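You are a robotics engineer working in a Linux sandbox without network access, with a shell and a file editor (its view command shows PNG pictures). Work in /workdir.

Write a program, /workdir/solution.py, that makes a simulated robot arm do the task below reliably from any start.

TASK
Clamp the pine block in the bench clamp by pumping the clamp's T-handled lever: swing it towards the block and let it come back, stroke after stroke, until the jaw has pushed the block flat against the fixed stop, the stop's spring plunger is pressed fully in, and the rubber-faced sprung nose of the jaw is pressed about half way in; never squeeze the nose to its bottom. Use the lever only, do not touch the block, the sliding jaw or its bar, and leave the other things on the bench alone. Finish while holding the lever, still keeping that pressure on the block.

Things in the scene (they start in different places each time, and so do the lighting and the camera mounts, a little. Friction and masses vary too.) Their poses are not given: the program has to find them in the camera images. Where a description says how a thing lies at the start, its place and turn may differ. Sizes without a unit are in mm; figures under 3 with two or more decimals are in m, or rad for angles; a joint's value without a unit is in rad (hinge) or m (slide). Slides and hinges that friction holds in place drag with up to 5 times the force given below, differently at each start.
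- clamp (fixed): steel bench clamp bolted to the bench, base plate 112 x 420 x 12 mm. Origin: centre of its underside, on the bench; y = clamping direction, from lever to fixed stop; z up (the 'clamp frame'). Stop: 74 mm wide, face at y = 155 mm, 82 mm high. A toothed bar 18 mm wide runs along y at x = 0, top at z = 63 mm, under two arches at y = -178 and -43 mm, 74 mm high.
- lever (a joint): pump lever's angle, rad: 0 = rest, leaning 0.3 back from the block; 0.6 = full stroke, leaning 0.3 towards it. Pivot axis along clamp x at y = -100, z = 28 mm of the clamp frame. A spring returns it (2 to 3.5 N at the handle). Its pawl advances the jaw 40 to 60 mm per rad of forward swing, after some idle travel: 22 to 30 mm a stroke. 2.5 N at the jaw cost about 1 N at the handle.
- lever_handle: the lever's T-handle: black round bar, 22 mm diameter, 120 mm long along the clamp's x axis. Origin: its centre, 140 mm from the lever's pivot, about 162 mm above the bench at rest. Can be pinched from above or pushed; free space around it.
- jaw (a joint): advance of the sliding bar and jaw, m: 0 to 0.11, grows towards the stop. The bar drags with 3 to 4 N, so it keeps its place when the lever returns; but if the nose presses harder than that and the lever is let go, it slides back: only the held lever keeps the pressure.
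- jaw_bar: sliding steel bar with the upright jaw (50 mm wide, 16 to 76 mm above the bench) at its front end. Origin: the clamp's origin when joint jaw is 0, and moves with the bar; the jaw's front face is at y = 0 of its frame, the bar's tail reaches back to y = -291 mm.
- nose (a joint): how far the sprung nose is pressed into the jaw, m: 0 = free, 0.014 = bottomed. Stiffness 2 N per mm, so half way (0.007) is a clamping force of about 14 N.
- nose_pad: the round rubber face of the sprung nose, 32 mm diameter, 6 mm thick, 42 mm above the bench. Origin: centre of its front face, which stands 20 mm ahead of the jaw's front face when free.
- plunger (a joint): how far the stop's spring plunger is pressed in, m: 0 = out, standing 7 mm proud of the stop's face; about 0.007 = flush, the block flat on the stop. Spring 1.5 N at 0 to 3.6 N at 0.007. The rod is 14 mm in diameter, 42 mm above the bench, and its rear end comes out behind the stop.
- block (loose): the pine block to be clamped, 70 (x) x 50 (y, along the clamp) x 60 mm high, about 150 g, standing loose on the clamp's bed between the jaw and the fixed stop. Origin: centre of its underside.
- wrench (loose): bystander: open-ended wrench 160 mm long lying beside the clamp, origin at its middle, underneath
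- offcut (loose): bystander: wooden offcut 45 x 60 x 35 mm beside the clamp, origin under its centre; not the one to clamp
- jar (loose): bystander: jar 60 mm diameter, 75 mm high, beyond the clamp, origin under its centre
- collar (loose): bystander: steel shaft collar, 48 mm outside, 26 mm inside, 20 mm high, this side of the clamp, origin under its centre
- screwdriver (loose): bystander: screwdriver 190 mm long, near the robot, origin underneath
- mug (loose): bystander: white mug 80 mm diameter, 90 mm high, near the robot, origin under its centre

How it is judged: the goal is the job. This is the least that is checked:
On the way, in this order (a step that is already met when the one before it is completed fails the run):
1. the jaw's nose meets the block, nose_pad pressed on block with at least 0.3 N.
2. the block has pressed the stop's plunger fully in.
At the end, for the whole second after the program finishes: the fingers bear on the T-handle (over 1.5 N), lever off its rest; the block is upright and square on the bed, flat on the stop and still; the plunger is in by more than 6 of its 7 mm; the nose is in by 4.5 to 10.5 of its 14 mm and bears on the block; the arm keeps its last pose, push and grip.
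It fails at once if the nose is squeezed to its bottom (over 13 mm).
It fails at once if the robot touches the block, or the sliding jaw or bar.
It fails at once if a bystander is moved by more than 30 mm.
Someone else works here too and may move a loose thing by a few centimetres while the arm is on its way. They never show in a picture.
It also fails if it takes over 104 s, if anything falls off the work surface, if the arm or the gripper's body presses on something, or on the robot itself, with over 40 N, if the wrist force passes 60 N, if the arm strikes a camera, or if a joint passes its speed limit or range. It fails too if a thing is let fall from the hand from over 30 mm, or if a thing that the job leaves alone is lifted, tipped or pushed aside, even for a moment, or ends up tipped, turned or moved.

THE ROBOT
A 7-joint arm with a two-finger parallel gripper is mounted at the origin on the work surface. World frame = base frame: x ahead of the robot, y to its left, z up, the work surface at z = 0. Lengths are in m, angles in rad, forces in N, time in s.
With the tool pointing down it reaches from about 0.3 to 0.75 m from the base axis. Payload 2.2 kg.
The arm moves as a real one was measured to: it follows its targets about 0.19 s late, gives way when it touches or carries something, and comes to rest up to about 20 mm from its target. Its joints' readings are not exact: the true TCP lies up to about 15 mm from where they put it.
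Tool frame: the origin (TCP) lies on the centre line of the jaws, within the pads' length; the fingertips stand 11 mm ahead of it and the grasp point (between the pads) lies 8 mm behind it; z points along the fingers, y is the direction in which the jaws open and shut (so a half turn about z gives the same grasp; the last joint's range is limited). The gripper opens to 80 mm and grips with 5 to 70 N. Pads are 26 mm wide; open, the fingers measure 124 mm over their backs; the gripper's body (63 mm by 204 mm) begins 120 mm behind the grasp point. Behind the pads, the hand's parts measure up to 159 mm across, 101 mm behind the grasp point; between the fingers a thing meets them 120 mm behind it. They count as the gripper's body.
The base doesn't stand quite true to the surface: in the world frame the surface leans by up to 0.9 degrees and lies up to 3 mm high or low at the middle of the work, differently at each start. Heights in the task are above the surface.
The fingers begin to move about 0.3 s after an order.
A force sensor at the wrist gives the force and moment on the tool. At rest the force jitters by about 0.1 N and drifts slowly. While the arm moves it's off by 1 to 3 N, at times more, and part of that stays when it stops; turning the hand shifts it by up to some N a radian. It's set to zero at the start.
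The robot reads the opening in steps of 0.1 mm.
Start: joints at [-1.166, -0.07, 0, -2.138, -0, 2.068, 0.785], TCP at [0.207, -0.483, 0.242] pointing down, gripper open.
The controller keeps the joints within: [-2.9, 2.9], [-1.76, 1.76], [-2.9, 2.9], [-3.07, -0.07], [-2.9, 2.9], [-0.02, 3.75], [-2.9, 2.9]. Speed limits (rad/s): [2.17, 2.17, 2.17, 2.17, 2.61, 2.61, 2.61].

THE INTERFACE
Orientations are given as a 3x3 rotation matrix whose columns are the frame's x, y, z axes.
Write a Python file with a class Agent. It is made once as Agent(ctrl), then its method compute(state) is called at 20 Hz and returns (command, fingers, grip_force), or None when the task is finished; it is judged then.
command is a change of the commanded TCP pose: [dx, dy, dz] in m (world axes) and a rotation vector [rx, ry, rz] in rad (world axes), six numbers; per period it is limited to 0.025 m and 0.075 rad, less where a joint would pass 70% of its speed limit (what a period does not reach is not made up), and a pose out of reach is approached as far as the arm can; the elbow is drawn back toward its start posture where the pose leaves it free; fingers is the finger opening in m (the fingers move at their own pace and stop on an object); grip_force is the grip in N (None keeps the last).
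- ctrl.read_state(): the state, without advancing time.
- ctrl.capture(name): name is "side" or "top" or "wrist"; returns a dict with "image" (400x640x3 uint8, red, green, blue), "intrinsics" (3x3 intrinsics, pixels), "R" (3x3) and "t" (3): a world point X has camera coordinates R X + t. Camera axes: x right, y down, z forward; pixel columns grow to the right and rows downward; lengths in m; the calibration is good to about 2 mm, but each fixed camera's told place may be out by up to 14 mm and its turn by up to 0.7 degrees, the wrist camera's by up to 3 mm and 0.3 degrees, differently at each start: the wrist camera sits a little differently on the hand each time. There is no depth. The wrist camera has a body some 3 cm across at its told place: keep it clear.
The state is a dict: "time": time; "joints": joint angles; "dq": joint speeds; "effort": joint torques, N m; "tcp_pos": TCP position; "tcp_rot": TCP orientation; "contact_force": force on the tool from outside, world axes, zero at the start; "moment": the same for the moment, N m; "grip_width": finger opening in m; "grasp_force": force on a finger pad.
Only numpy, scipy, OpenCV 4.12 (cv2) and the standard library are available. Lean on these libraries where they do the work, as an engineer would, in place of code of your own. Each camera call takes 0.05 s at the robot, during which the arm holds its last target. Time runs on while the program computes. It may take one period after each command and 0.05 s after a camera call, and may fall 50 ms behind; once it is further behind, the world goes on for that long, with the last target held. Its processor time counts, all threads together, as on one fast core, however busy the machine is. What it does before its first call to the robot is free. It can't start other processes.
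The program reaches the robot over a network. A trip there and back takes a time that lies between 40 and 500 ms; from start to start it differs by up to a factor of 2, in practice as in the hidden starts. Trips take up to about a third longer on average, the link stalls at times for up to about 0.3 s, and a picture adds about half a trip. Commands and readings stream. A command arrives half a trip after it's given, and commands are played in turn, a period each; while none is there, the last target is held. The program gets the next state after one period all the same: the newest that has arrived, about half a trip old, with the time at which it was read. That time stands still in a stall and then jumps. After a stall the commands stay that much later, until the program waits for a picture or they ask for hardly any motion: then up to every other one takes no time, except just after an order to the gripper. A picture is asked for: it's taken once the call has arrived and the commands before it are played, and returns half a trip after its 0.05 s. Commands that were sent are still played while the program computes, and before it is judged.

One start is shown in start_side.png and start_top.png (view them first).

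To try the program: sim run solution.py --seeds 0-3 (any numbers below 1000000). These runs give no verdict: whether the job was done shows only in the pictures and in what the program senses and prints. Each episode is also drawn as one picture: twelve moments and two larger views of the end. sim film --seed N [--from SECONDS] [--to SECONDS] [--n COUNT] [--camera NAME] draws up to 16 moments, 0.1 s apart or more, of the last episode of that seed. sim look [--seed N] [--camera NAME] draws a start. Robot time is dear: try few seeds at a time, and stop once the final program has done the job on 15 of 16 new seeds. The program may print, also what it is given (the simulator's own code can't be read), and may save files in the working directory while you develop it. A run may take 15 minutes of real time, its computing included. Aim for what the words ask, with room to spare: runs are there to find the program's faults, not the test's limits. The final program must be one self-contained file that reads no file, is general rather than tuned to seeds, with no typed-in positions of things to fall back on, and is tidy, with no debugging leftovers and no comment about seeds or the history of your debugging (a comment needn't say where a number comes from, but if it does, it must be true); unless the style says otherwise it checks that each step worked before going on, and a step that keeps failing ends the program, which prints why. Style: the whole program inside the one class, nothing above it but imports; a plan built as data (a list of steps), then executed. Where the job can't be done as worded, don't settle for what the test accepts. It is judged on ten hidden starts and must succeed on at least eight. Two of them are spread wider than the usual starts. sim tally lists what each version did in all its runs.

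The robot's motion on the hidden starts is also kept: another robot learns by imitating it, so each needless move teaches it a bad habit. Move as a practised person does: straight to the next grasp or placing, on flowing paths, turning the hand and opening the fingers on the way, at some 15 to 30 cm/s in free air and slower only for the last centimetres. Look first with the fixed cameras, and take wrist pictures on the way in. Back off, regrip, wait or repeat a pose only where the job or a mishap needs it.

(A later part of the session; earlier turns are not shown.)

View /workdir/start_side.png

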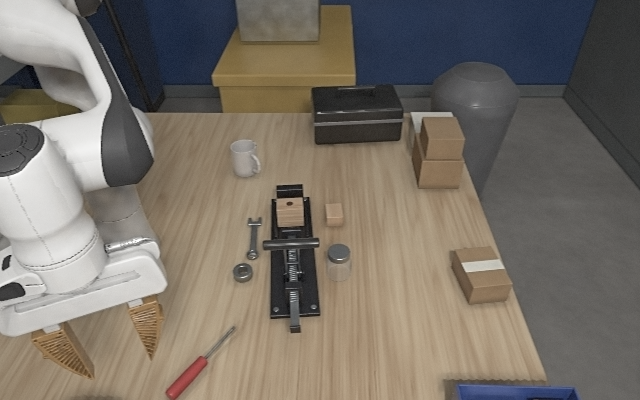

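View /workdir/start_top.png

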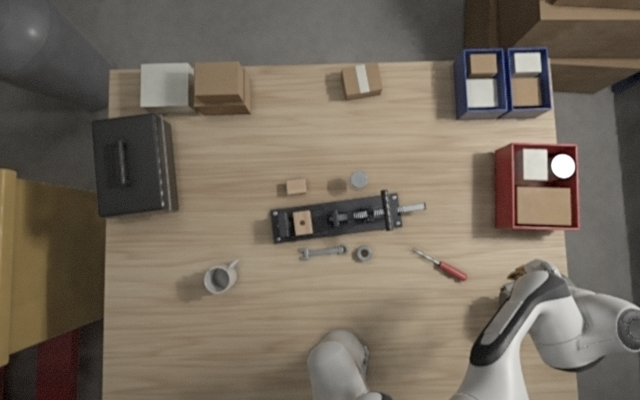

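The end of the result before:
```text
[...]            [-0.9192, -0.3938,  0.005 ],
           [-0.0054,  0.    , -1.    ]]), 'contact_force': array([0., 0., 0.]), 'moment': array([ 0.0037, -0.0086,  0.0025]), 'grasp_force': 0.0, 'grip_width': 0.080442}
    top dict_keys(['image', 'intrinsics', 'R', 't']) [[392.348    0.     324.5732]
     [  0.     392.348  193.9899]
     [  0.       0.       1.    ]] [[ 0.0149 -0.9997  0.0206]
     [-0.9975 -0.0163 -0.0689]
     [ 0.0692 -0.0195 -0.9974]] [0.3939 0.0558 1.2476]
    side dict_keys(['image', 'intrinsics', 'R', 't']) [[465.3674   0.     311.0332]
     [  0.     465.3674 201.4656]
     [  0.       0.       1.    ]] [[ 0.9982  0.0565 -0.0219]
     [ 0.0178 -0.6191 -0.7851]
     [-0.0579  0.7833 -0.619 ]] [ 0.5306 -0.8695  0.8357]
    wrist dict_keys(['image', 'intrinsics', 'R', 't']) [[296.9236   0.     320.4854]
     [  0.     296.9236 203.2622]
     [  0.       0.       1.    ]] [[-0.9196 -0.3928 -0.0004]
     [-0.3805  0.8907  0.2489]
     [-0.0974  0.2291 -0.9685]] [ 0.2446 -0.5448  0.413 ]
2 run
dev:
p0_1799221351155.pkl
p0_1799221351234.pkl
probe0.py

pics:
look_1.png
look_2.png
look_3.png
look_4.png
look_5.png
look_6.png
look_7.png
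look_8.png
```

```bash
cd /workdir; cat > dev/coarse.py <<'E'
import numpy as np, cv2
from scipy.spatial.transform import Rotation as Rot
def coarse(view):
    res=0.003; x0,y0=0.15,-0.55; nx,ny=250,367
    K,R,t=view['intrinsics'],view['R'],view['t']
    G=np.array([[0,res,x0],[res,0,y0],[0,0,1.]])  # col->y,row->x
    H=K@np.c_[R[:,0],R[:,1],R[:,2]*0.012+t]@G
    im=cv2.warpPerspective(view['image'],H,(ny,nx),flags=cv2.INTER_LINEAR|cv2.WARP_INVERSE_MAP).astype(np.float32)
    red=im[...,0]; bench=np.median(red)
    dark=np.clip((0.75*bench-red)/(0.3*bench),0,1).astype(np.float32)
    r=np.arange(-85,86)*res; X,Y=np.meshgrid(r,r,indexing='ij')
    best=(-1,)
    for yaw in np.radians(np.arange(-90,90,3)):
        u=np.abs(X*np.cos(yaw)+Y*np.sin(yaw)); v=np.abs(-X*np.sin(yaw)+Y*np.cos(yaw))
        a=(u<.056)&(v<.21); b=(u<.08)&(v<.234)&~a
        s=cv2.filter2D(dark,-1,(a/a.sum()-b/b.sum()).astype(np.float32))
        _,m,_,(c,rr)=cv2.minMaxLoc(s)
        if m>best[0]: best=(m,x0+rr*res,y0+c*res,yaw)
    return best
if __name__=='__main__':
    import glob,pickle,time
    for f in sorted(glob.glob('dev/p0_*.pkl')):
        d=pickle.load(open(f,'rb'));t=time.time();print(coarse(d['top']),time.time()-t)
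    for i in range(1,7):
        v=dict(d['top']);v['image']=cv2.imread(f'pics/look_{i}.png')[...,::-1].copy();print(coarse(v))
E
python dev/coarse.py
cat > dev/probe1.py <<'E'
import numpy as np, pickle, time, cv2
from scipy.spatial.transform import Rotation as Rot
E
sed -n '3,/return best/p' dev/coarse.py >> dev/probe1.py
cat >> dev/probe1.py <<'E'
class Agent:
    def __init__(s,ctrl):
        s.c=ctrl; s.g=s.run(); s.log=[]; s.views=[]
    def compute(s,st):
        s.st=st
        o=next(s.g,None)
        s.log.append((st,s.p.copy(),s.R.as_matrix()))
        if o is None: pickle.dump((s.log,s.views),open('/workdir/dev/p1_%d.pkl'%(time.time()*1000),'wb'))
        return o
    def move(s,p,R,T,w=0.08):
        p0,R0=s.p.copy(),s.R; rv=(R*R0.inv()).as_rotvec(); n=int(T*20)
        for i in range(1,n+1):
            u=i/n; u=u**3*(10-15*u+6*u*u)
            q=p0+(p-p0)*u; Q=Rot.from_rotvec(rv*u)*R0
            c=np.r_[q-s.p,(Q*s.R.inv()).as_rotvec()]; s.p,s.R=q,Q
            yield c,w,None
    def snap(s,n='wrist'):
        v=s.c.capture(n); v['name']=n; v['st']=s.c.read_state(); s.views.append(v); return v
    def run(s):
        s.p=s.st['tcp_pos'].copy(); s.R=Rot.from_matrix(s.st['tcp_rot'])
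        m,x,y,yaw=coarse(s.snap('top')); print(m,x,y,yaw)
        C=Rot.from_euler('z',yaw); R=C*Rot.from_euler('x',np.pi); o=np.array([x,y,0])
        for k,(q,T) in enumerate((([0,-.141,.26],2.5),([0,-.06,.225],1.),([0,.06,.225],1.),([-.05,-.17,.225],1.5))):
            yield from s.move(o+C.apply(q),R,T)
            if k==0: s.snap()
            yield from s.move(s.p,R,0.8)
            s.snap(); print(s.st['tcp_pos']-s.p,(Rot.from_matrix(s.st['tcp_rot'])*s.R.inv()).as_rotvec(),s.st['contact_force'])
E
sim run dev/probe1.py --seeds 0
```

```text
(0.7327457666397095, 0.582, -0.03400000000000003, np.float64(-0.3665191429188092)) 0.2953786849975586
(0.753940761089325, 0.531, 0.017000000000000015, np.float64(0.3141592653589793)) 0.29521989822387695
(0.7606028318405151, 0.573, -0.03400000000000003, np.float64(-0.3141592653589793))
(0.7536993622779846, 0.531, 0.017000000000000015, np.float64(0.3141592653589793))
(0.7800832390785217, 0.555, 0.07099999999999995, np.float64(-0.2617993877991494))
(0.7359487414360046, 0.585, 0.05899999999999994, np.float64(0.05235987755982989))
(0.75221848487854, 0.5640000000000001, -0.010000000000000009, np.float64(-0.2617993877991494))
(0.7502900958061218, 0.54, 0.008000000000000007, np.float64(-0.15707963267948966))
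seed 0: ran (14.27 s, 0.31 s of it while the program computed)
  peaks (forces smoothed over 0.04 s; joint_speed as a share of its limit): {'wrist_N': 1.34, 'joint_speed': 0.2}
  printed:
    0.7327457666397095 0.582 -0.03400000000000003 -0.3665191429188092
    [ 0.00153982  0.00084122 -0.0026054 ] [ 0.0026082  -0.02358708  0.01450512] [-4.40869135 -0.81016908 -0.44995448]
    [-0.00649204  0.00186859 -0.00147748] [0.01111325 0.01175804 0.0151275 ] [-4.31476261 -0.8469947   0.10680382]
    [-0.00150232  0.00074238 -0.00240869] [ 0.00758543 -0.01092322  0.01555235] [-4.10207223 -0.88145938 -0.08699764]
    [ 0.00199371 -0.00313426 -0.00140653] [-0.00703008  0.02421268 -0.01137374] [-4.08716628 -0.63014548 -0.13768077]
seed 0 drawn, picture: /workdir/pics/film_3_0.png
1 run
```

```bash
cd /workdir; python -c "
import pickle,glob,cv2,numpy as np
np.set_printoptions(precision=4,suppress=True,linewidth=200)
log,V=pickle.load(open(sorted(glob.glob('dev/p1_*'))[-1],'rb'))
I=[cv2.resize(v['image'][...,::-1],None,fx=1.5,fy=1.5,interpolation=cv2.INTER_CUBIC) for v in V[2:]]
cv2.imwrite('/tmp/a.png',np.vstack([np.hstack(I[:2]),np.hstack(I[2:])]))
for v in V: print(v['st']['time'],-v['R'].T@v['t'],v['st']['tcp_pos'])
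for st,p,R in log[:130:2]: print(round(st['time'],3),p,st['tcp_pos']-p,st['contact_force'])
"
```

View /tmp/a.png

View /workdir/pics/film_3_0.png

```text
0.3667 [0.3893 0.0205 1.2737] [ 0.2067 -0.4824  0.2392]
3.725 [ 0.5973 -0.1797  0.4329] [ 0.5331 -0.1637  0.257 ]
5.175 [ 0.5994 -0.1801  0.4333] [ 0.5331 -0.1646  0.2574]
7.55 [ 0.6267 -0.1047  0.3966] [ 0.554  -0.0882  0.2233]
9.9 [0.6708 0.0068 0.3975] [0.6023 0.0222 0.2225]
12.8 [ 0.551  -0.1927  0.3962] [ 0.4766 -0.1774  0.2236]
0.0 [ 0.2067 -0.4824  0.2392] [-0. -0. -0.] [0. 0. 0.]
0.767 [ 0.2073 -0.4818  0.2392] [-0.0006 -0.0006 -0.    ] [-0.0671 -0.0385 -0.0968]
0.883 [ 0.2095 -0.4797  0.2393] [-0.0028 -0.0027 -0.0002] [-0.0497  0.0622 -0.0353]
0.967 [ 0.2138 -0.4754  0.2396] [-0.0072 -0.007  -0.0005] [-0.0468 -0.158  -0.0158]
1.1 [ 0.2209 -0.4685  0.2401] [-0.0142 -0.0139 -0.0009] [-0.0261  0.0345 -0.0914]
1.192 [ 0.2309 -0.4588  0.2407] [-0.0242 -0.0236 -0.0016] [-0.1098 -0.0918 -0.0195]
1.25 [ 0.2438 -0.4462  0.2415] [-0.0371 -0.0362 -0.0024] [-0.0226 -0.0077 -0.1675]
1.333 [ 0.2597 -0.4307  0.2426] [-0.0529 -0.0517 -0.0034] [-0.182   0.046  -0.0636]
1.433 [ 0.2781 -0.4128  0.2437] [-0.0705 -0.0693 -0.0046] [-0.4076 -0.4138 -0.1398]
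1.583 [ 0.2988 -0.3926  0.2451] [-0.0844 -0.0864 -0.0059] [-0.8299  0.0335  0.2617]
1.692 [ 0.3212 -0.3707  0.2465] [-0.0967 -0.1028 -0.0081] [-0.8573 -0.7634 -0.4751]
1.767 [ 0.3448 -0.3477  0.248 ] [-0.1113 -0.1197 -0.0102] [-1.1045  0.2629 -0.6788]
1.867 [ 0.3691 -0.324   0.2496] [-0.1209 -0.1319 -0.0121] [-0.6225 -0.7494 -0.2137]
1.95 [ 0.3933 -0.3004  0.2511] [-0.131  -0.1434 -0.013 ] [-0.1723 -0.508  -0.5938]
2.083 [ 0.417  -0.2773  0.2527] [-0.1283 -0.1424 -0.0124] [-1.7199 -0.527  -0.1394]
2.15 [ 0.4394 -0.2554  0.2541] [-0.1359 -0.1503 -0.0125] [-2.1273  0.2083 -0.56  ]
2.3 [ 0.4601 -0.2353  0.2554] [-0.1212 -0.1358 -0.0107] [-2.0289  0.6748  0.581 ]
2.35 [ 0.4785 -0.2173  0.2566] [-0.1275 -0.1415 -0.0109] [-2.0306 -0.0609 -0.3928]
2.442 [ 0.4943 -0.2019  0.2576] [-0.1212 -0.134  -0.0105] [-2.2213  0.6097 -0.7881]
2.575 [ 0.5073 -0.1892  0.2584] [-0.1051 -0.1116 -0.0112] [-3.0061 -0.2498 -0.1571]
2.7 [ 0.5173 -0.1795  0.2591] [-0.0903 -0.0901 -0.0096] [-3.0739  0.6818 -1.1226]
2.8 [ 0.5243 -0.1726  0.2595] [-0.08   -0.0764 -0.0071] [-2.349   0.3616 -0.9701]
2.875 [ 0.5287 -0.1683  0.2598] [-0.073  -0.0685 -0.0055] [-3.4083 -0.7566 -0.2327]
2.942 [ 0.5308 -0.1663  0.26  ] [-0.0646 -0.0602 -0.0043] [-3.0842 -0.0728 -0.2899]
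3.075 [ 0.5314 -0.1657  0.26  ] [-0.044  -0.0397 -0.0029] [-3.6179  0.259   0.3686]
3.192 [ 0.5315 -0.1656  0.26  ] [-0.0275 -0.023  -0.0026] [-3.6886 -0.8002  0.0608]
3.85 [ 0.5315 -0.1656  0.26  ] [ 0.0016  0.0013 -0.0028] [-4.3091 -0.9907 -0.2162]
3.95 [ 0.5315 -0.1656  0.26  ] [ 0.0016  0.001  -0.0026] [-4.2687 -0.9111 -0.3439]
4.05 [ 0.5315 -0.1656  0.26  ] [ 0.0016  0.0009 -0.0026] [-4.3    -0.9844 -0.3704]
4.1 [ 0.5315 -0.1656  0.26  ] [ 0.0016  0.001  -0.0026] [-4.4043 -1.0097 -0.1947]
4.2 [ 0.5315 -0.1656  0.26  ] [ 0.0016  0.001  -0.0026] [-4.3167 -0.8598 -0.1704]
4.317 [ 0.5315 -0.1656  0.26  ] [ 0.0016  0.001  -0.0026] [-4.3008 -0.7277 -0.2755]
4.417 [ 0.5315 -0.1656  0.26  ] [ 0.0016  0.0009 -0.0026] [-4.2841 -0.7595 -0.2082]
4.533 [ 0.5315 -0.1655  0.26  ] [ 0.0015  0.0008 -0.0026] [-4.4087 -0.8102 -0.45  ]
5.242 [ 0.5322 -0.1636  0.2591] [ 0.0009 -0.0009 -0.0016] [-4.4221 -0.9377 -0.2233]
5.358 [ 0.5345 -0.1578  0.2564] [-0.0014 -0.0067  0.001 ] [-4.3702 -0.885  -0.0526]
5.467 [ 0.5383 -0.1479  0.2518] [-0.0052 -0.0167  0.0057] [-4.3819 -0.8616 -0.2066]
5.583 [ 0.5433 -0.1349  0.2458] [-0.0102 -0.0297  0.0117] [-4.2861 -0.9508 -0.2577]
5.65 [ 0.5487 -0.1208  0.2392] [-0.0156 -0.0438  0.0182] [-4.4666 -0.9147 -0.1101]
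5.75 [ 0.5537 -0.1078  0.2332] [-0.0205 -0.0564  0.0241] [-4.3078 -1.2797 -0.226 ]
5.858 [ 0.5575 -0.0978  0.2286] [-0.0237 -0.0642  0.0281] [-4.4215 -1.6195  0.0185]
5.958 [ 0.5597 -0.092   0.2259] [-0.0245 -0.0641  0.0289] [-4.1752 -1.5309  0.2647]
6.067 [ 0.5605 -0.0901  0.225 ] [-0.0227 -0.0548  0.0259] [-4.376  -1.0802  0.5455]
6.117 [ 0.5605 -0.09    0.225 ] [-0.0214 -0.0484  0.0235] [-4.5102 -1.1652  0.1959]
6.283 [ 0.5605 -0.09    0.225 ] [-0.0158 -0.0246  0.0137] [-5.1391 -0.9248  0.1745]
6.375 [ 0.5605 -0.09    0.225 ] [-0.0118 -0.0129  0.0083] [-3.8283 -0.5572 -0.3576]
6.458 [ 0.5605 -0.09    0.225 ] [-0.009  -0.0046  0.004 ] [-4.1125 -0.4841 -0.5235]
6.583 [ 0.5605 -0.09    0.225 ] [-0.0067  0.0025 -0.0002] [-4.2735 -0.5895 -0.2991]
6.675 [ 0.5605 -0.09    0.225 ] [-0.0062  0.0041 -0.0013] [-4.1728 -0.5623  0.0231]
6.767 [ 0.5605 -0.09    0.225 ] [-0.0062  0.0037 -0.0014] [-4.2414 -0.9249 -0.0438]
6.867 [ 0.5605 -0.09    0.225 ] [-0.0064  0.0026 -0.0014] [-4.3272 -0.8851  0.1466]
6.975 [ 0.5605 -0.0899  0.225 ] [-0.0065  0.0017 -0.0015] [-4.3148 -0.847   0.1068]
7.658 [ 0.5616 -0.087   0.225 ] [-0.0076 -0.0011 -0.0017] [-4.213  -0.6759 -0.0562]
7.75 [ 0.5649 -0.0784  0.225 ] [-0.0109 -0.0097 -0.0017] [-4.2854 -0.7711 -0.1562]
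7.85 [ 0.5706 -0.0637  0.225 ] [-0.0166 -0.0245 -0.0017] [-4.3027 -0.8483 -0.1059]
7.892 [ 0.578  -0.0444  0.225 ] [-0.0239 -0.0438 -0.0017] [-4.1519 -0.8291 -0.0192]
8.033 [ 0.586  -0.0236  0.225 ] [-0.032  -0.0646 -0.0017] [-4.3481 -1.0326 -0.1149]
8.158 [ 0.5934 -0.0043  0.225 ] [-0.0388 -0.0822 -0.0014] [-4.6607 -1.6685 -0.0914]
8.25 [0.5991 0.0104 0.225 ] [-0.0429 -0.0919 -0.0008] [-4.5033 -2.316  -0.0171]
8.342 [0.6024 0.019  0.225 ] [-0.0427 -0.0906 -0.0001] [-4.833  -2.1607  0.8198]
8.425 [0.6035 0.0219 0.225 ] [-0.039  -0.0804  0.0004] [-4.6174 -2.045   0.3931]
8.525 [0.6035 0.022  0.225 ] [-0.032  -0.0617  0.0006] [-4.6386 -0.5807 -0.4422]
8.625 [0.6035 0.022  0.225 ] [-0.0243 -0.0414  0.0005] [-3.9612 -1.3707 -0.4522]
8.692 [0.6035 0.022  0.225 ] [-0.0195 -0.029   0.0001] [-4.3087 -0.6072 -0.12  ]
8.833 [0.6035 0.022  0.225 ] [-0.0108 -0.009  -0.0009] [-4.2722 -0.1144 -0.5457]
```

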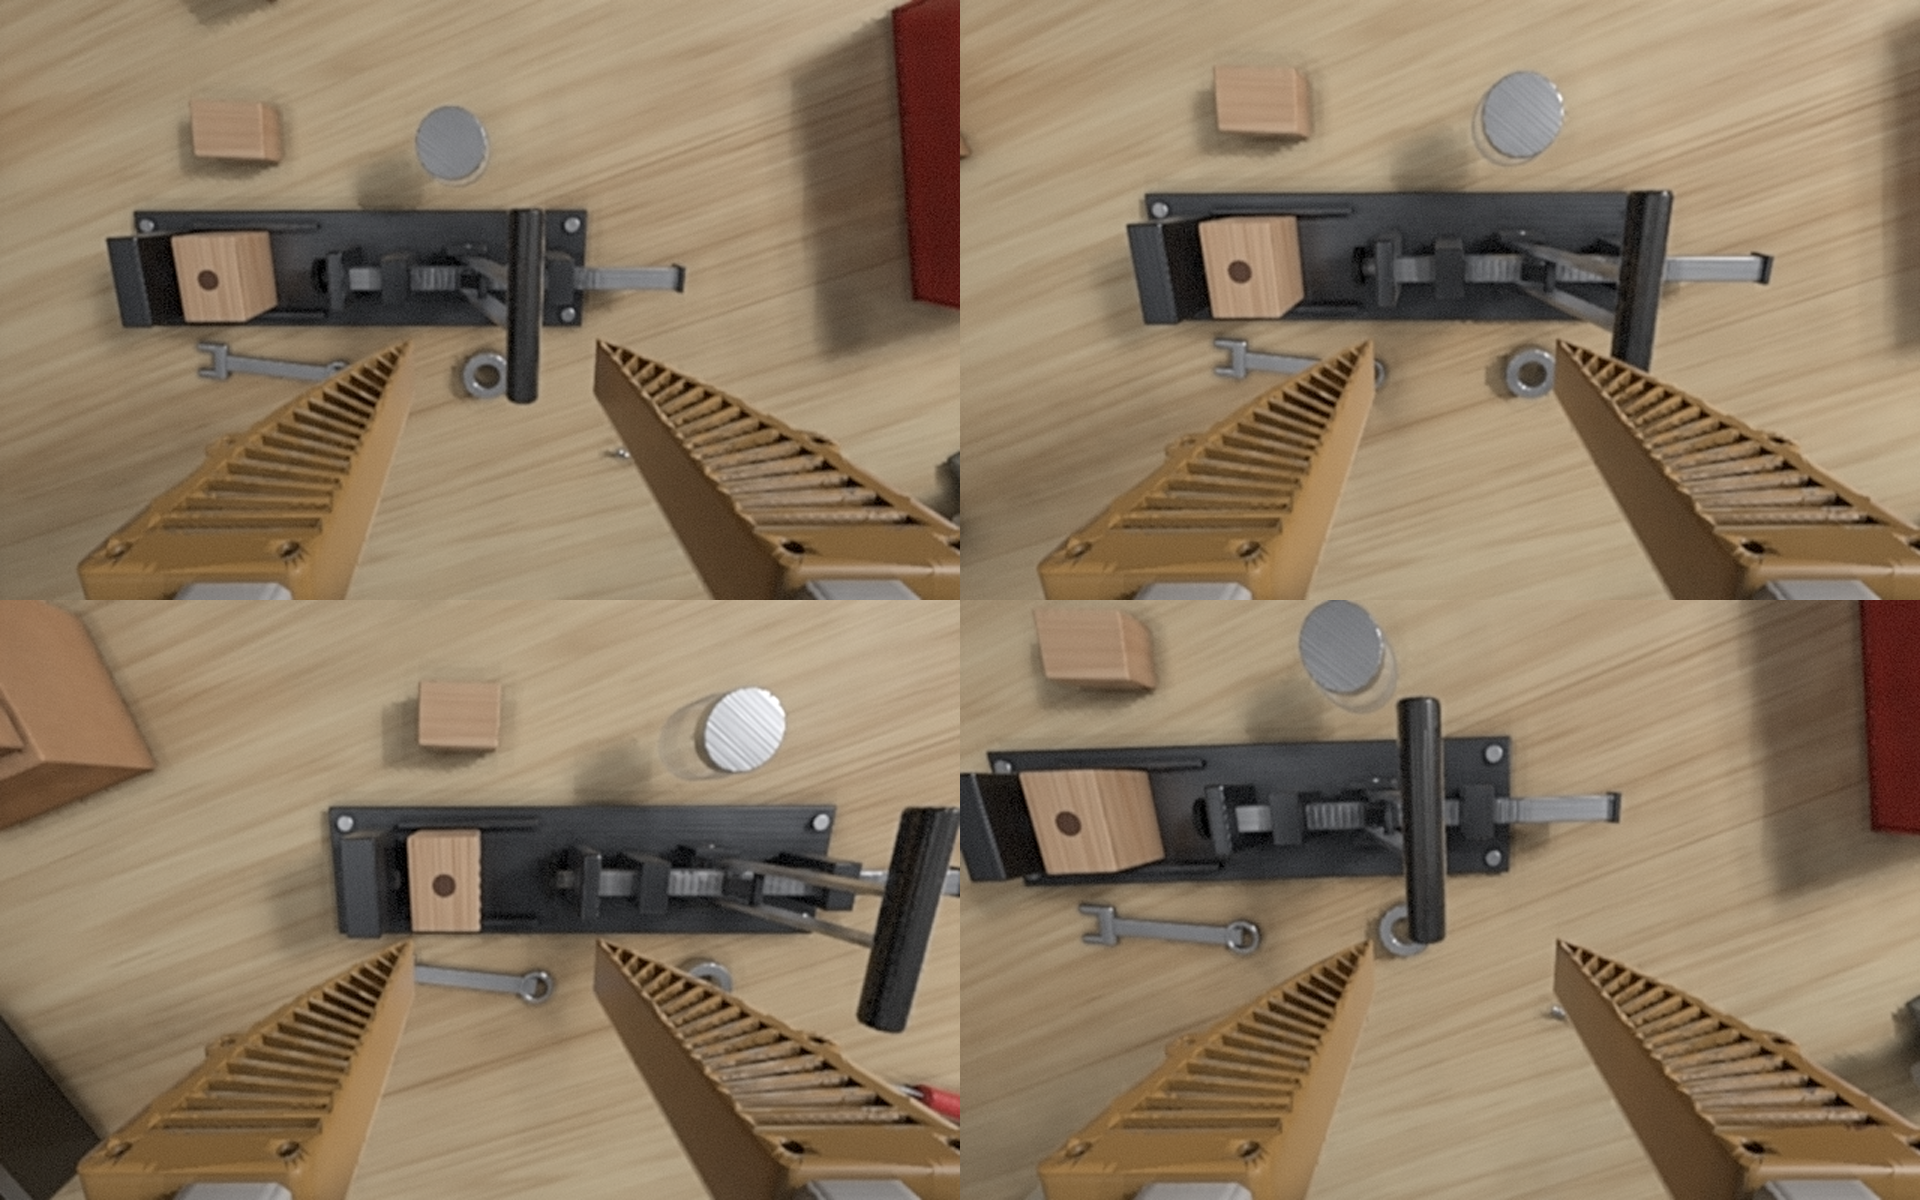

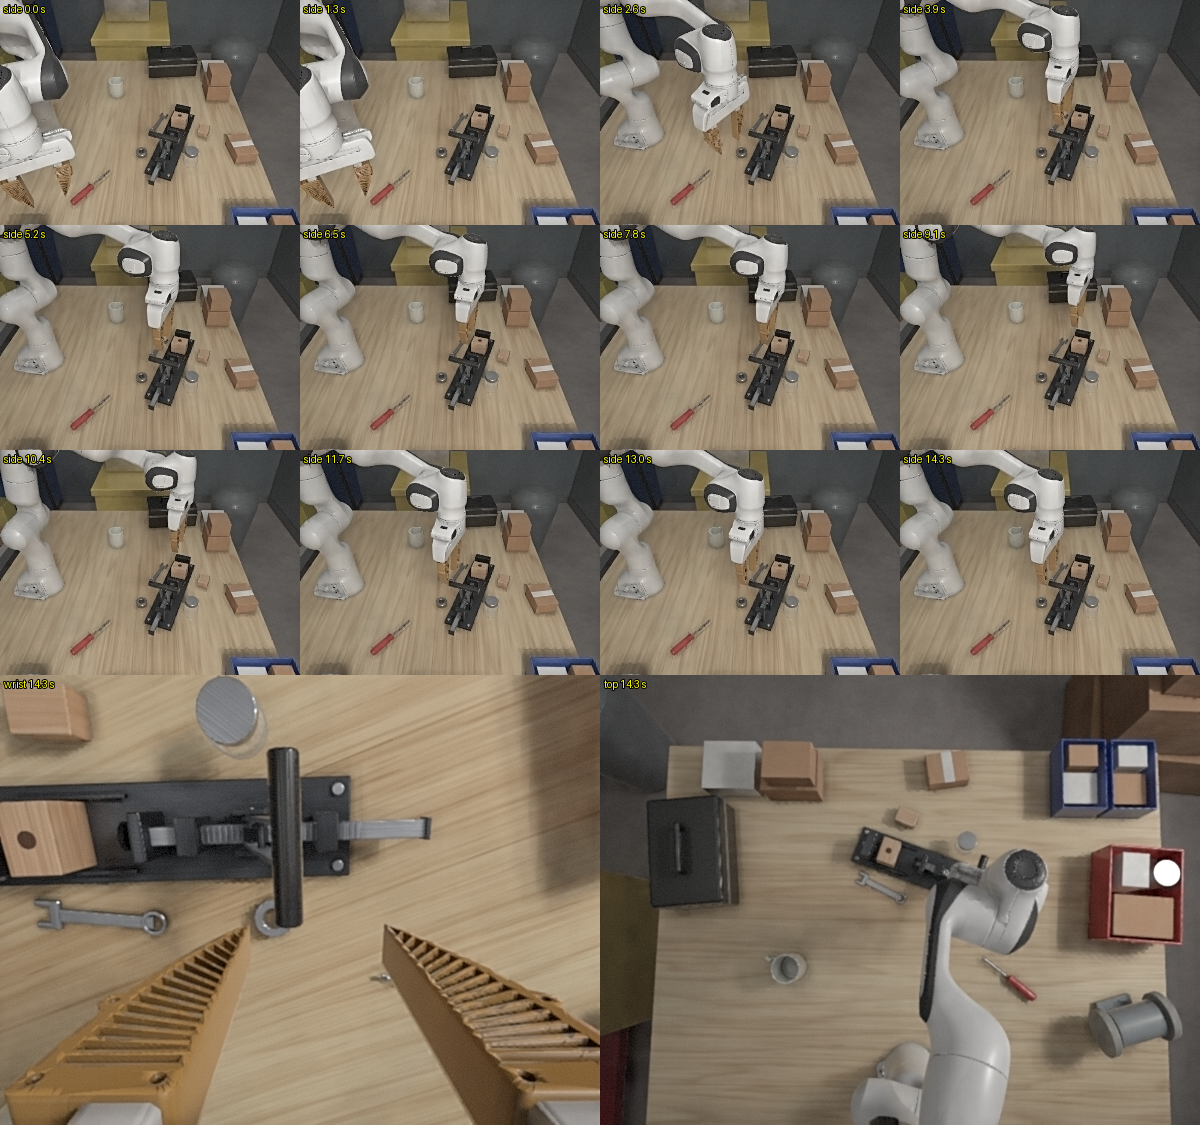

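```bash
cd /workdir; cat > dev/fit.py <<'E'
import numpy as np, cv2
from scipy.spatial.transform import Rotation as Rot
from scipy.optimize import least_squares
from scipy.ndimage import map_coordinates, gaussian_filter1d
def proj(view,pose,P):
    R,o=pose
    X=(P@R.T+o)@view['R'].T+view['t']
    X=X@view['intrinsics'].T
    return X[...,:2]/X[...,2:]
def hc(a): return np.array([0,-.1+.14*np.sin(a-.3),.028+.14*np.cos(a-.3)])
def outline(eye,lever):
    P=[];N=[]
    def add(a,b,n,k):
        P.append(np.linspace(a,b,k));N.append(np.tile(n,(k,1)))
    for s in (-1,1):
        z=0 if s*eye[0]>.056 else .012
        add([s*.056,-.2,z],[s*.056,.15,z],[s,0,0],30)
        z=0 if eye[1]<-.21 else .012
        add([s*.025,-.21,z],[s*.05,-.21,z],[0,-1,0],6)
        c=hc(lever); d=(eye-c)*[0,1,1]; L=np.linalg.norm(d); d/=L
        n=s*np.cross([1,0,0],d)*np.sqrt(1-(.011/L)**2)+d*.011/L
        add(c+.011*n+[-.055,0,0],c+.011*n+[.055,0,0],n,24)
    add([.04,.21,.012],[.052,.21,.012],[0,1,0],6)
    return np.vstack(P),np.vstack(N).astype(float)
def fit(view,pose,lever,reaches=(30,12,5,3),dbg=False):
    im=view['image'].astype(np.float32)
    ch=cv2.GaussianBlur(im[...,0],(0,0),.7)
    R0,o0=pose; x=np.zeros(7)
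    mk=lambda x:(Rot.from_rotvec(x[3:6]).as_matrix()@R0,o0+x[:3])
    for reach in reaches:
        R,o=mk(x); eye=R.T@(-view['R'].T@view['t']-o)
        P,N=outline(eye,lever+x[6])
        u=proj(view,(R,o),P); n=proj(view,(R,o),P+1e-3*N)-u; n/=np.linalg.norm(n,axis=1)[:,None]
        s=np.arange(-reach-3,reach+3.01,.25)
        q=u[:,None]+s[None,:,None]*n[:,None]
        pr=map_coordinates(ch,[q[...,1],q[...,0]],order=1,mode='nearest')
        g=gaussian_filter1d(pr,2,axis=1,order=1)*4
        k=g[:,12:-12].argmax(1)+12; i=np.arange(len(k))
        ok=(g[i,k]>15)&(pr[i,k-12]<90)&(pr[i,k+12]>90)
        e=q[i,k]
        def res(x):
            P,_=outline(eye,lever+x[6])
            return np.r_[((proj(view,mk(x),P)-e)*n).sum(1)[ok],x[3:5]/.03,x[6]/.002]
        r=least_squares(res,x,loss='cauchy',f_scale=max(.5,reach/8),x_scale=[.001]*3+[.005]*4); x=r.x
    if dbg: return mk(x),x,e[ok],r.fun[:-3]
    return mk(x)
def box(a,b):
    import itertools
    V=np.array(list(itertools.product(*zip(a,b))))
    return [(V[i],V[j]) for i in range(8) for j in range(i) if bin(i^j).count('1')==1]
def draw(view,pose,jaw=0,f=3,e=None):
    im=cv2.resize(view['image'][...,::-1],None,fx=f,fy=f,interpolation=cv2.INTER_CUBIC)
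    L=box([-.056,-.21,0],[.056,.21,.012])+box([-.037,.155,.012],[.037,.155,.082])+box([-.025,jaw,.016],[.025,jaw,.076])+box([-.009,jaw-.291,.063],[.009,jaw,.063])
    for a,b in L:
        u=(proj(view,pose,np.array([a,b]))+.5)*f-.5
        cv2.line(im,tuple(u[0].round().astype(int)),tuple(u[1].round().astype(int)),(0,255,0),1)
    if e is not None:
        for p in e: cv2.circle(im,tuple(((p+.5)*f-.5).round().astype(int)),2,(0,0,255),-1)
    return im
if __name__=='__main__':
    import pickle,glob,time
    np.set_printoptions(precision=4,suppress=True,linewidth=200)
    log,V=pickle.load(open(sorted(glob.glob('dev/p1_*'))[-1],'rb'))
    pose=(Rot.from_euler('z',-.3665).as_matrix(),np.array([.582,-.034,0]));I=[]
    for v in V[1:]:
        t=time.time();p,x,e,r=fit(v,pose,0,dbg=True);print(x,len(e),np.median(abs(r)),(abs(r)<1).sum(),time.time()-t)
        I.append(draw(v,p,e=e)[350:900])
    cv2.imwrite('/tmp/a.png',np.vstack(I[1:4]))
E
python dev/fit.py
```

View /tmp/a.png

```text
[ 0.0002 -0.0145  0.0011 -0.0089 -0.0327  0.015   0.0001] 90 0.1704141887402084 79 0.07954859733581543
[ 0.0002 -0.0146  0.0011 -0.014  -0.0433  0.0154  0.0001] 91 0.19268726475018272 80 0.06942081451416016
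[-0.0043 -0.0294  0.0043 -0.0223 -0.0277  0.0181  0.1342] 94 0.20028669407120975 82 0.07828474044799805
[-0.0012 -0.0199 -0.0012  0.0137 -0.0143  0.0096  0.    ] 95 0.1649797975968806 89 0.07384395599365234
[ 0.0006 -0.013   0.0031 -0.0089 -0.0074  0.0168  0.0001] 82 0.22318191194945297 69 0.0594942569732666
```

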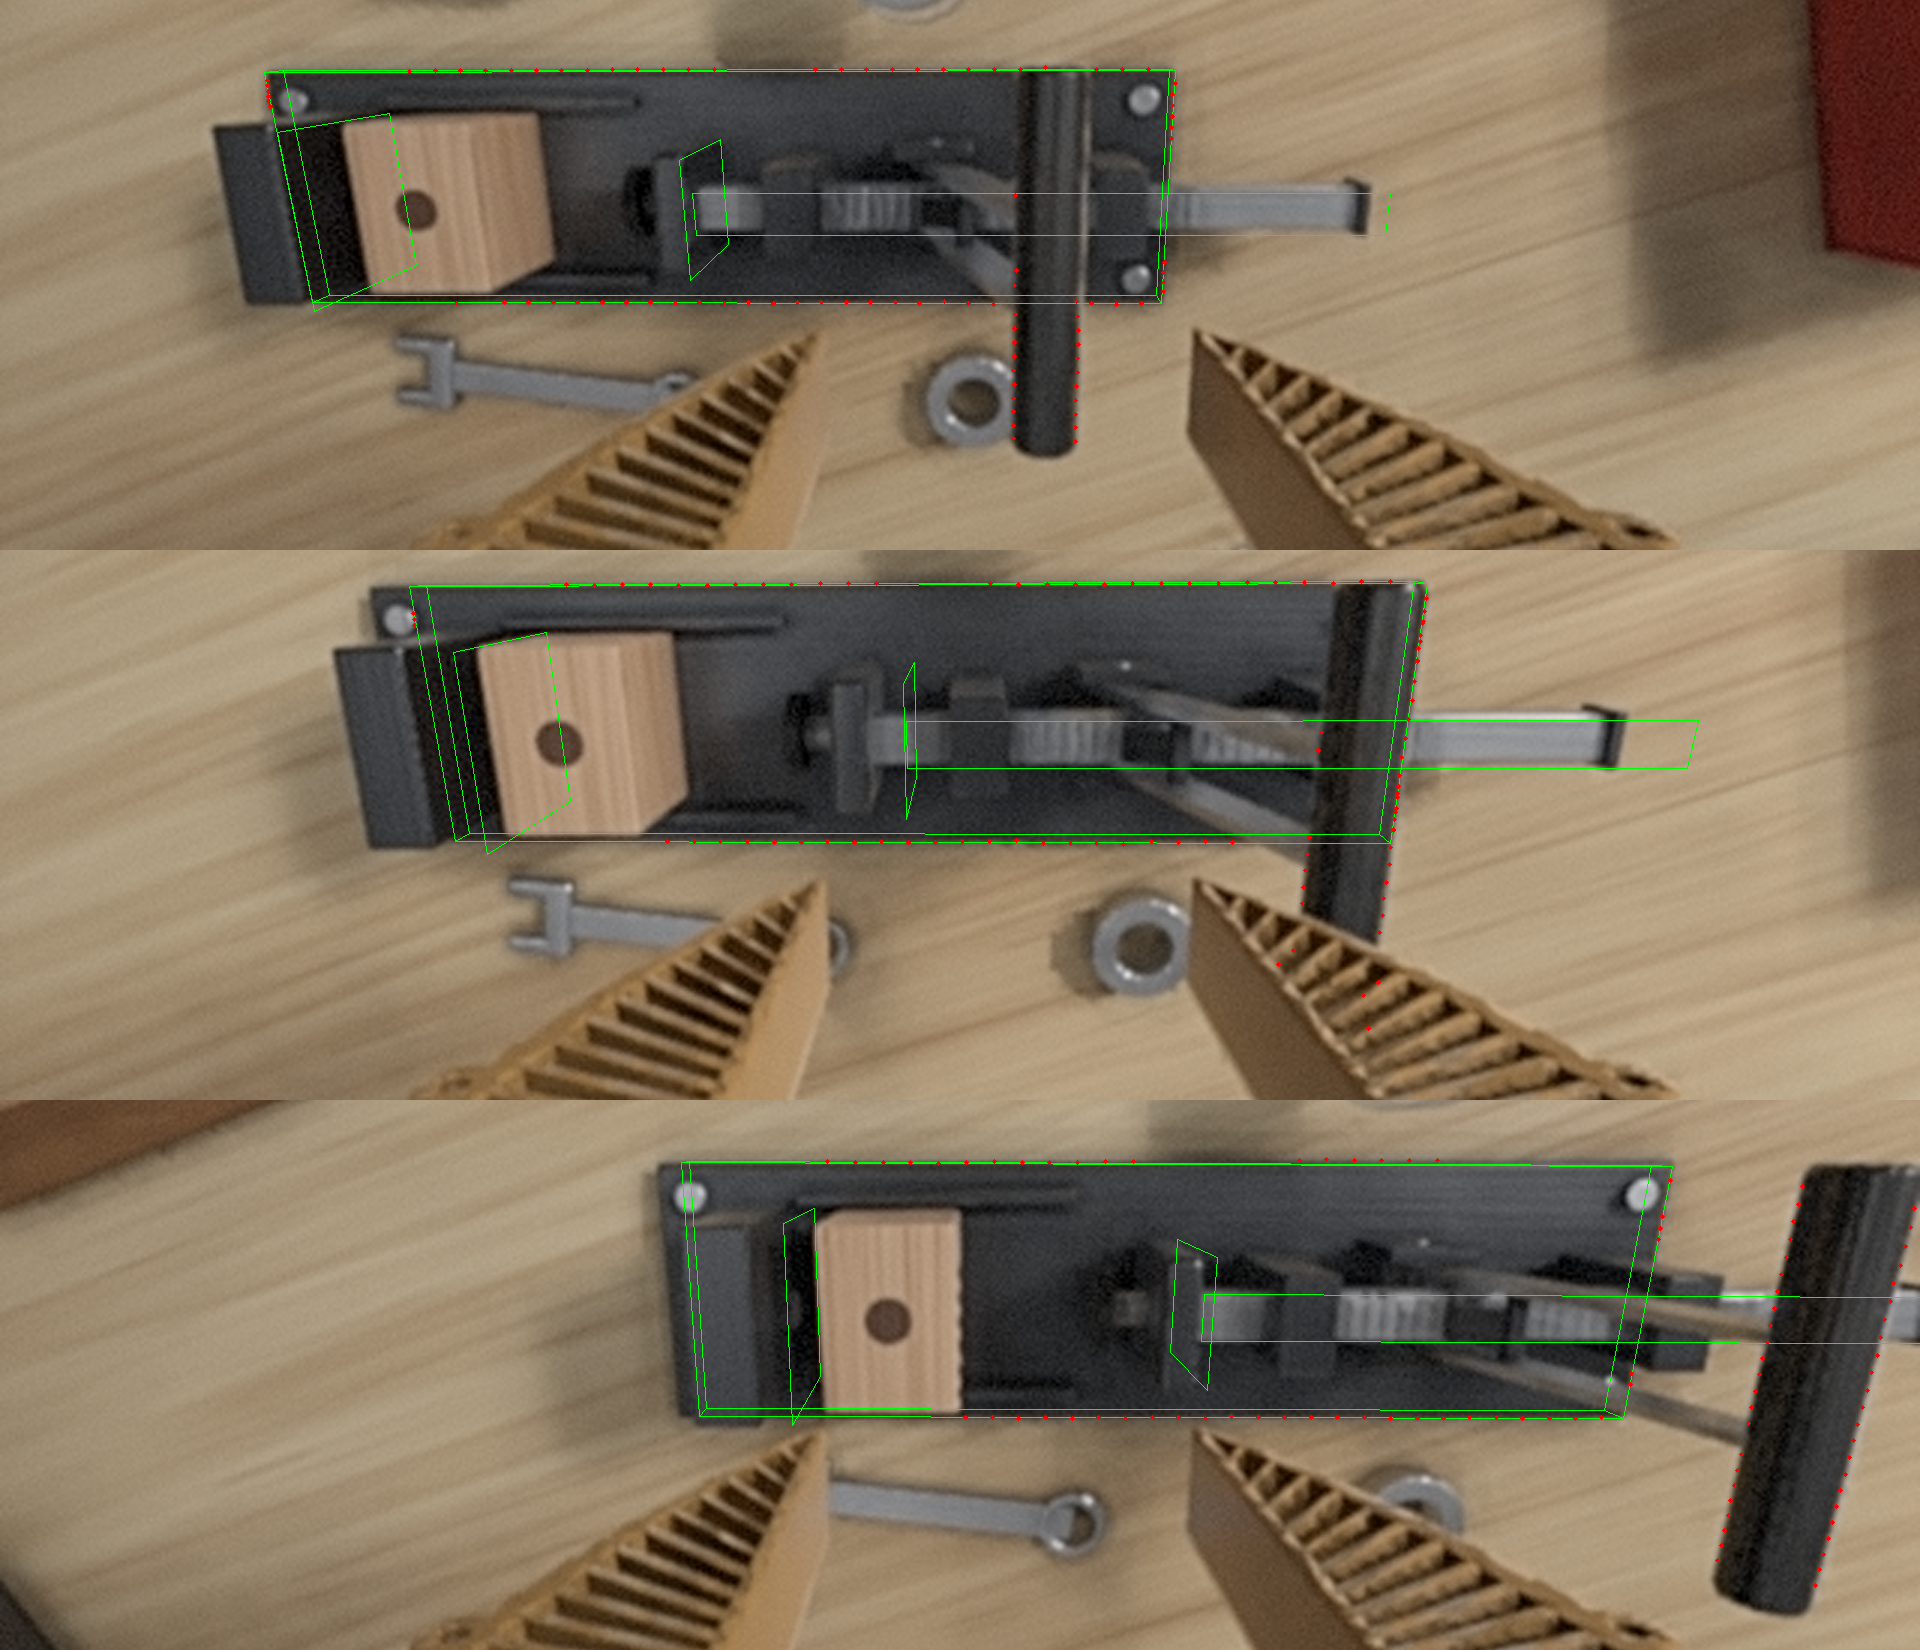

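```bash
cd /workdir; cat > dev/t1.py <<'E'
import sys;sys.path.insert(0,'dev')
from fit import *
import pickle,glob
np.set_printoptions(precision=4,suppress=True,linewidth=200)
log,V=pickle.load(open(sorted(glob.glob('dev/p1_*'))[-1],'rb'))
F={'far':{2:(266,422),3:(371,389),4:(658,414)},'near':{2:(1175,420),4:(1672,416)},'stopb':{2:(214,477),3:(335,450),4:(695,478)},'stopf':{2:(265,475),3:(406,448),4:(757,476)},
'bolt1':{2:(293,450),3:(398,419),4:(689,446)},'bolt2':{2:(1143,448),4:(1641,444)},'knot':{2:(416,559),3:(559,543),4:(888,571)},'hend':{2:(1053,422),3:(1380,386),4:(1870,418)},'hend2':{2:(1044,800),4:(1765,850)},'tail':{2:(1369,534),3:(1624,513)}}
pose=(Rot.from_euler('z',-.3665+.015).as_matrix(),np.array([.582,-.048,0]))
for k,o in F.items():
    r=least_squares(lambda P:np.concatenate([proj(V[i],pose,P)-((np.array(u)+.5)/3-.5) for i,u in o.items()]),np.zeros(3));print(k,r.x,r.fun)
I=[cv2.resize((255*(V[i]['image'][110:250,a:a+330,::-1]/255.)**.6).astype(np.uint8),None,fx=5,fy=5,interpolation=cv2.INTER_CUBIC) for i,a in((3,100),(4,200))]
cv2.imwrite('/tmp/a.png',np.vstack(I))
E
python dev/t1.py
```

View /tmp/a.png

```text
far [0.0558 0.2165 0.006 ] [-0.0891 -0.2852  0.1344 -0.5571 -0.0555  0.8212]
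near [ 0.056  -0.2107  0.015 ] [ 0.0008 -0.0563 -0.0008  0.0512]
stopb [0.0363 0.1777 0.088 ] [-1.2175 -0.4332  1.5294 -0.1611 -0.4617  0.5106]
stopf [0.0369 0.1554 0.088 ] [ 0.603  -0.369  -0.7399 -0.174   0.21    0.5215]
bolt1 [0.043  0.2027 0.0113] [-0.7238 -0.3153  0.947  -0.1596 -0.2996  0.4268]
bolt2 [ 0.0443 -0.1955  0.0211] [ 0.0104 -0.5342 -0.0099  0.485 ]
knot [0.0008 0.1127 0.0719] [-0.4943  0.0118  0.6548 -0.1317 -0.2145  0.1109]
hend [ 0.0583 -0.1404  0.1702] [-0.9752 -0.8997  1.4358 -0.0713 -0.6074  0.8584]
hend2 [-0.06   -0.1411  0.1688] [ 0.0625 -0.6884 -0.0546  0.6054]
tail [ 0.011  -0.281   0.0675] [ 0.0105 -0.2161 -0.0094  0.1938]
```

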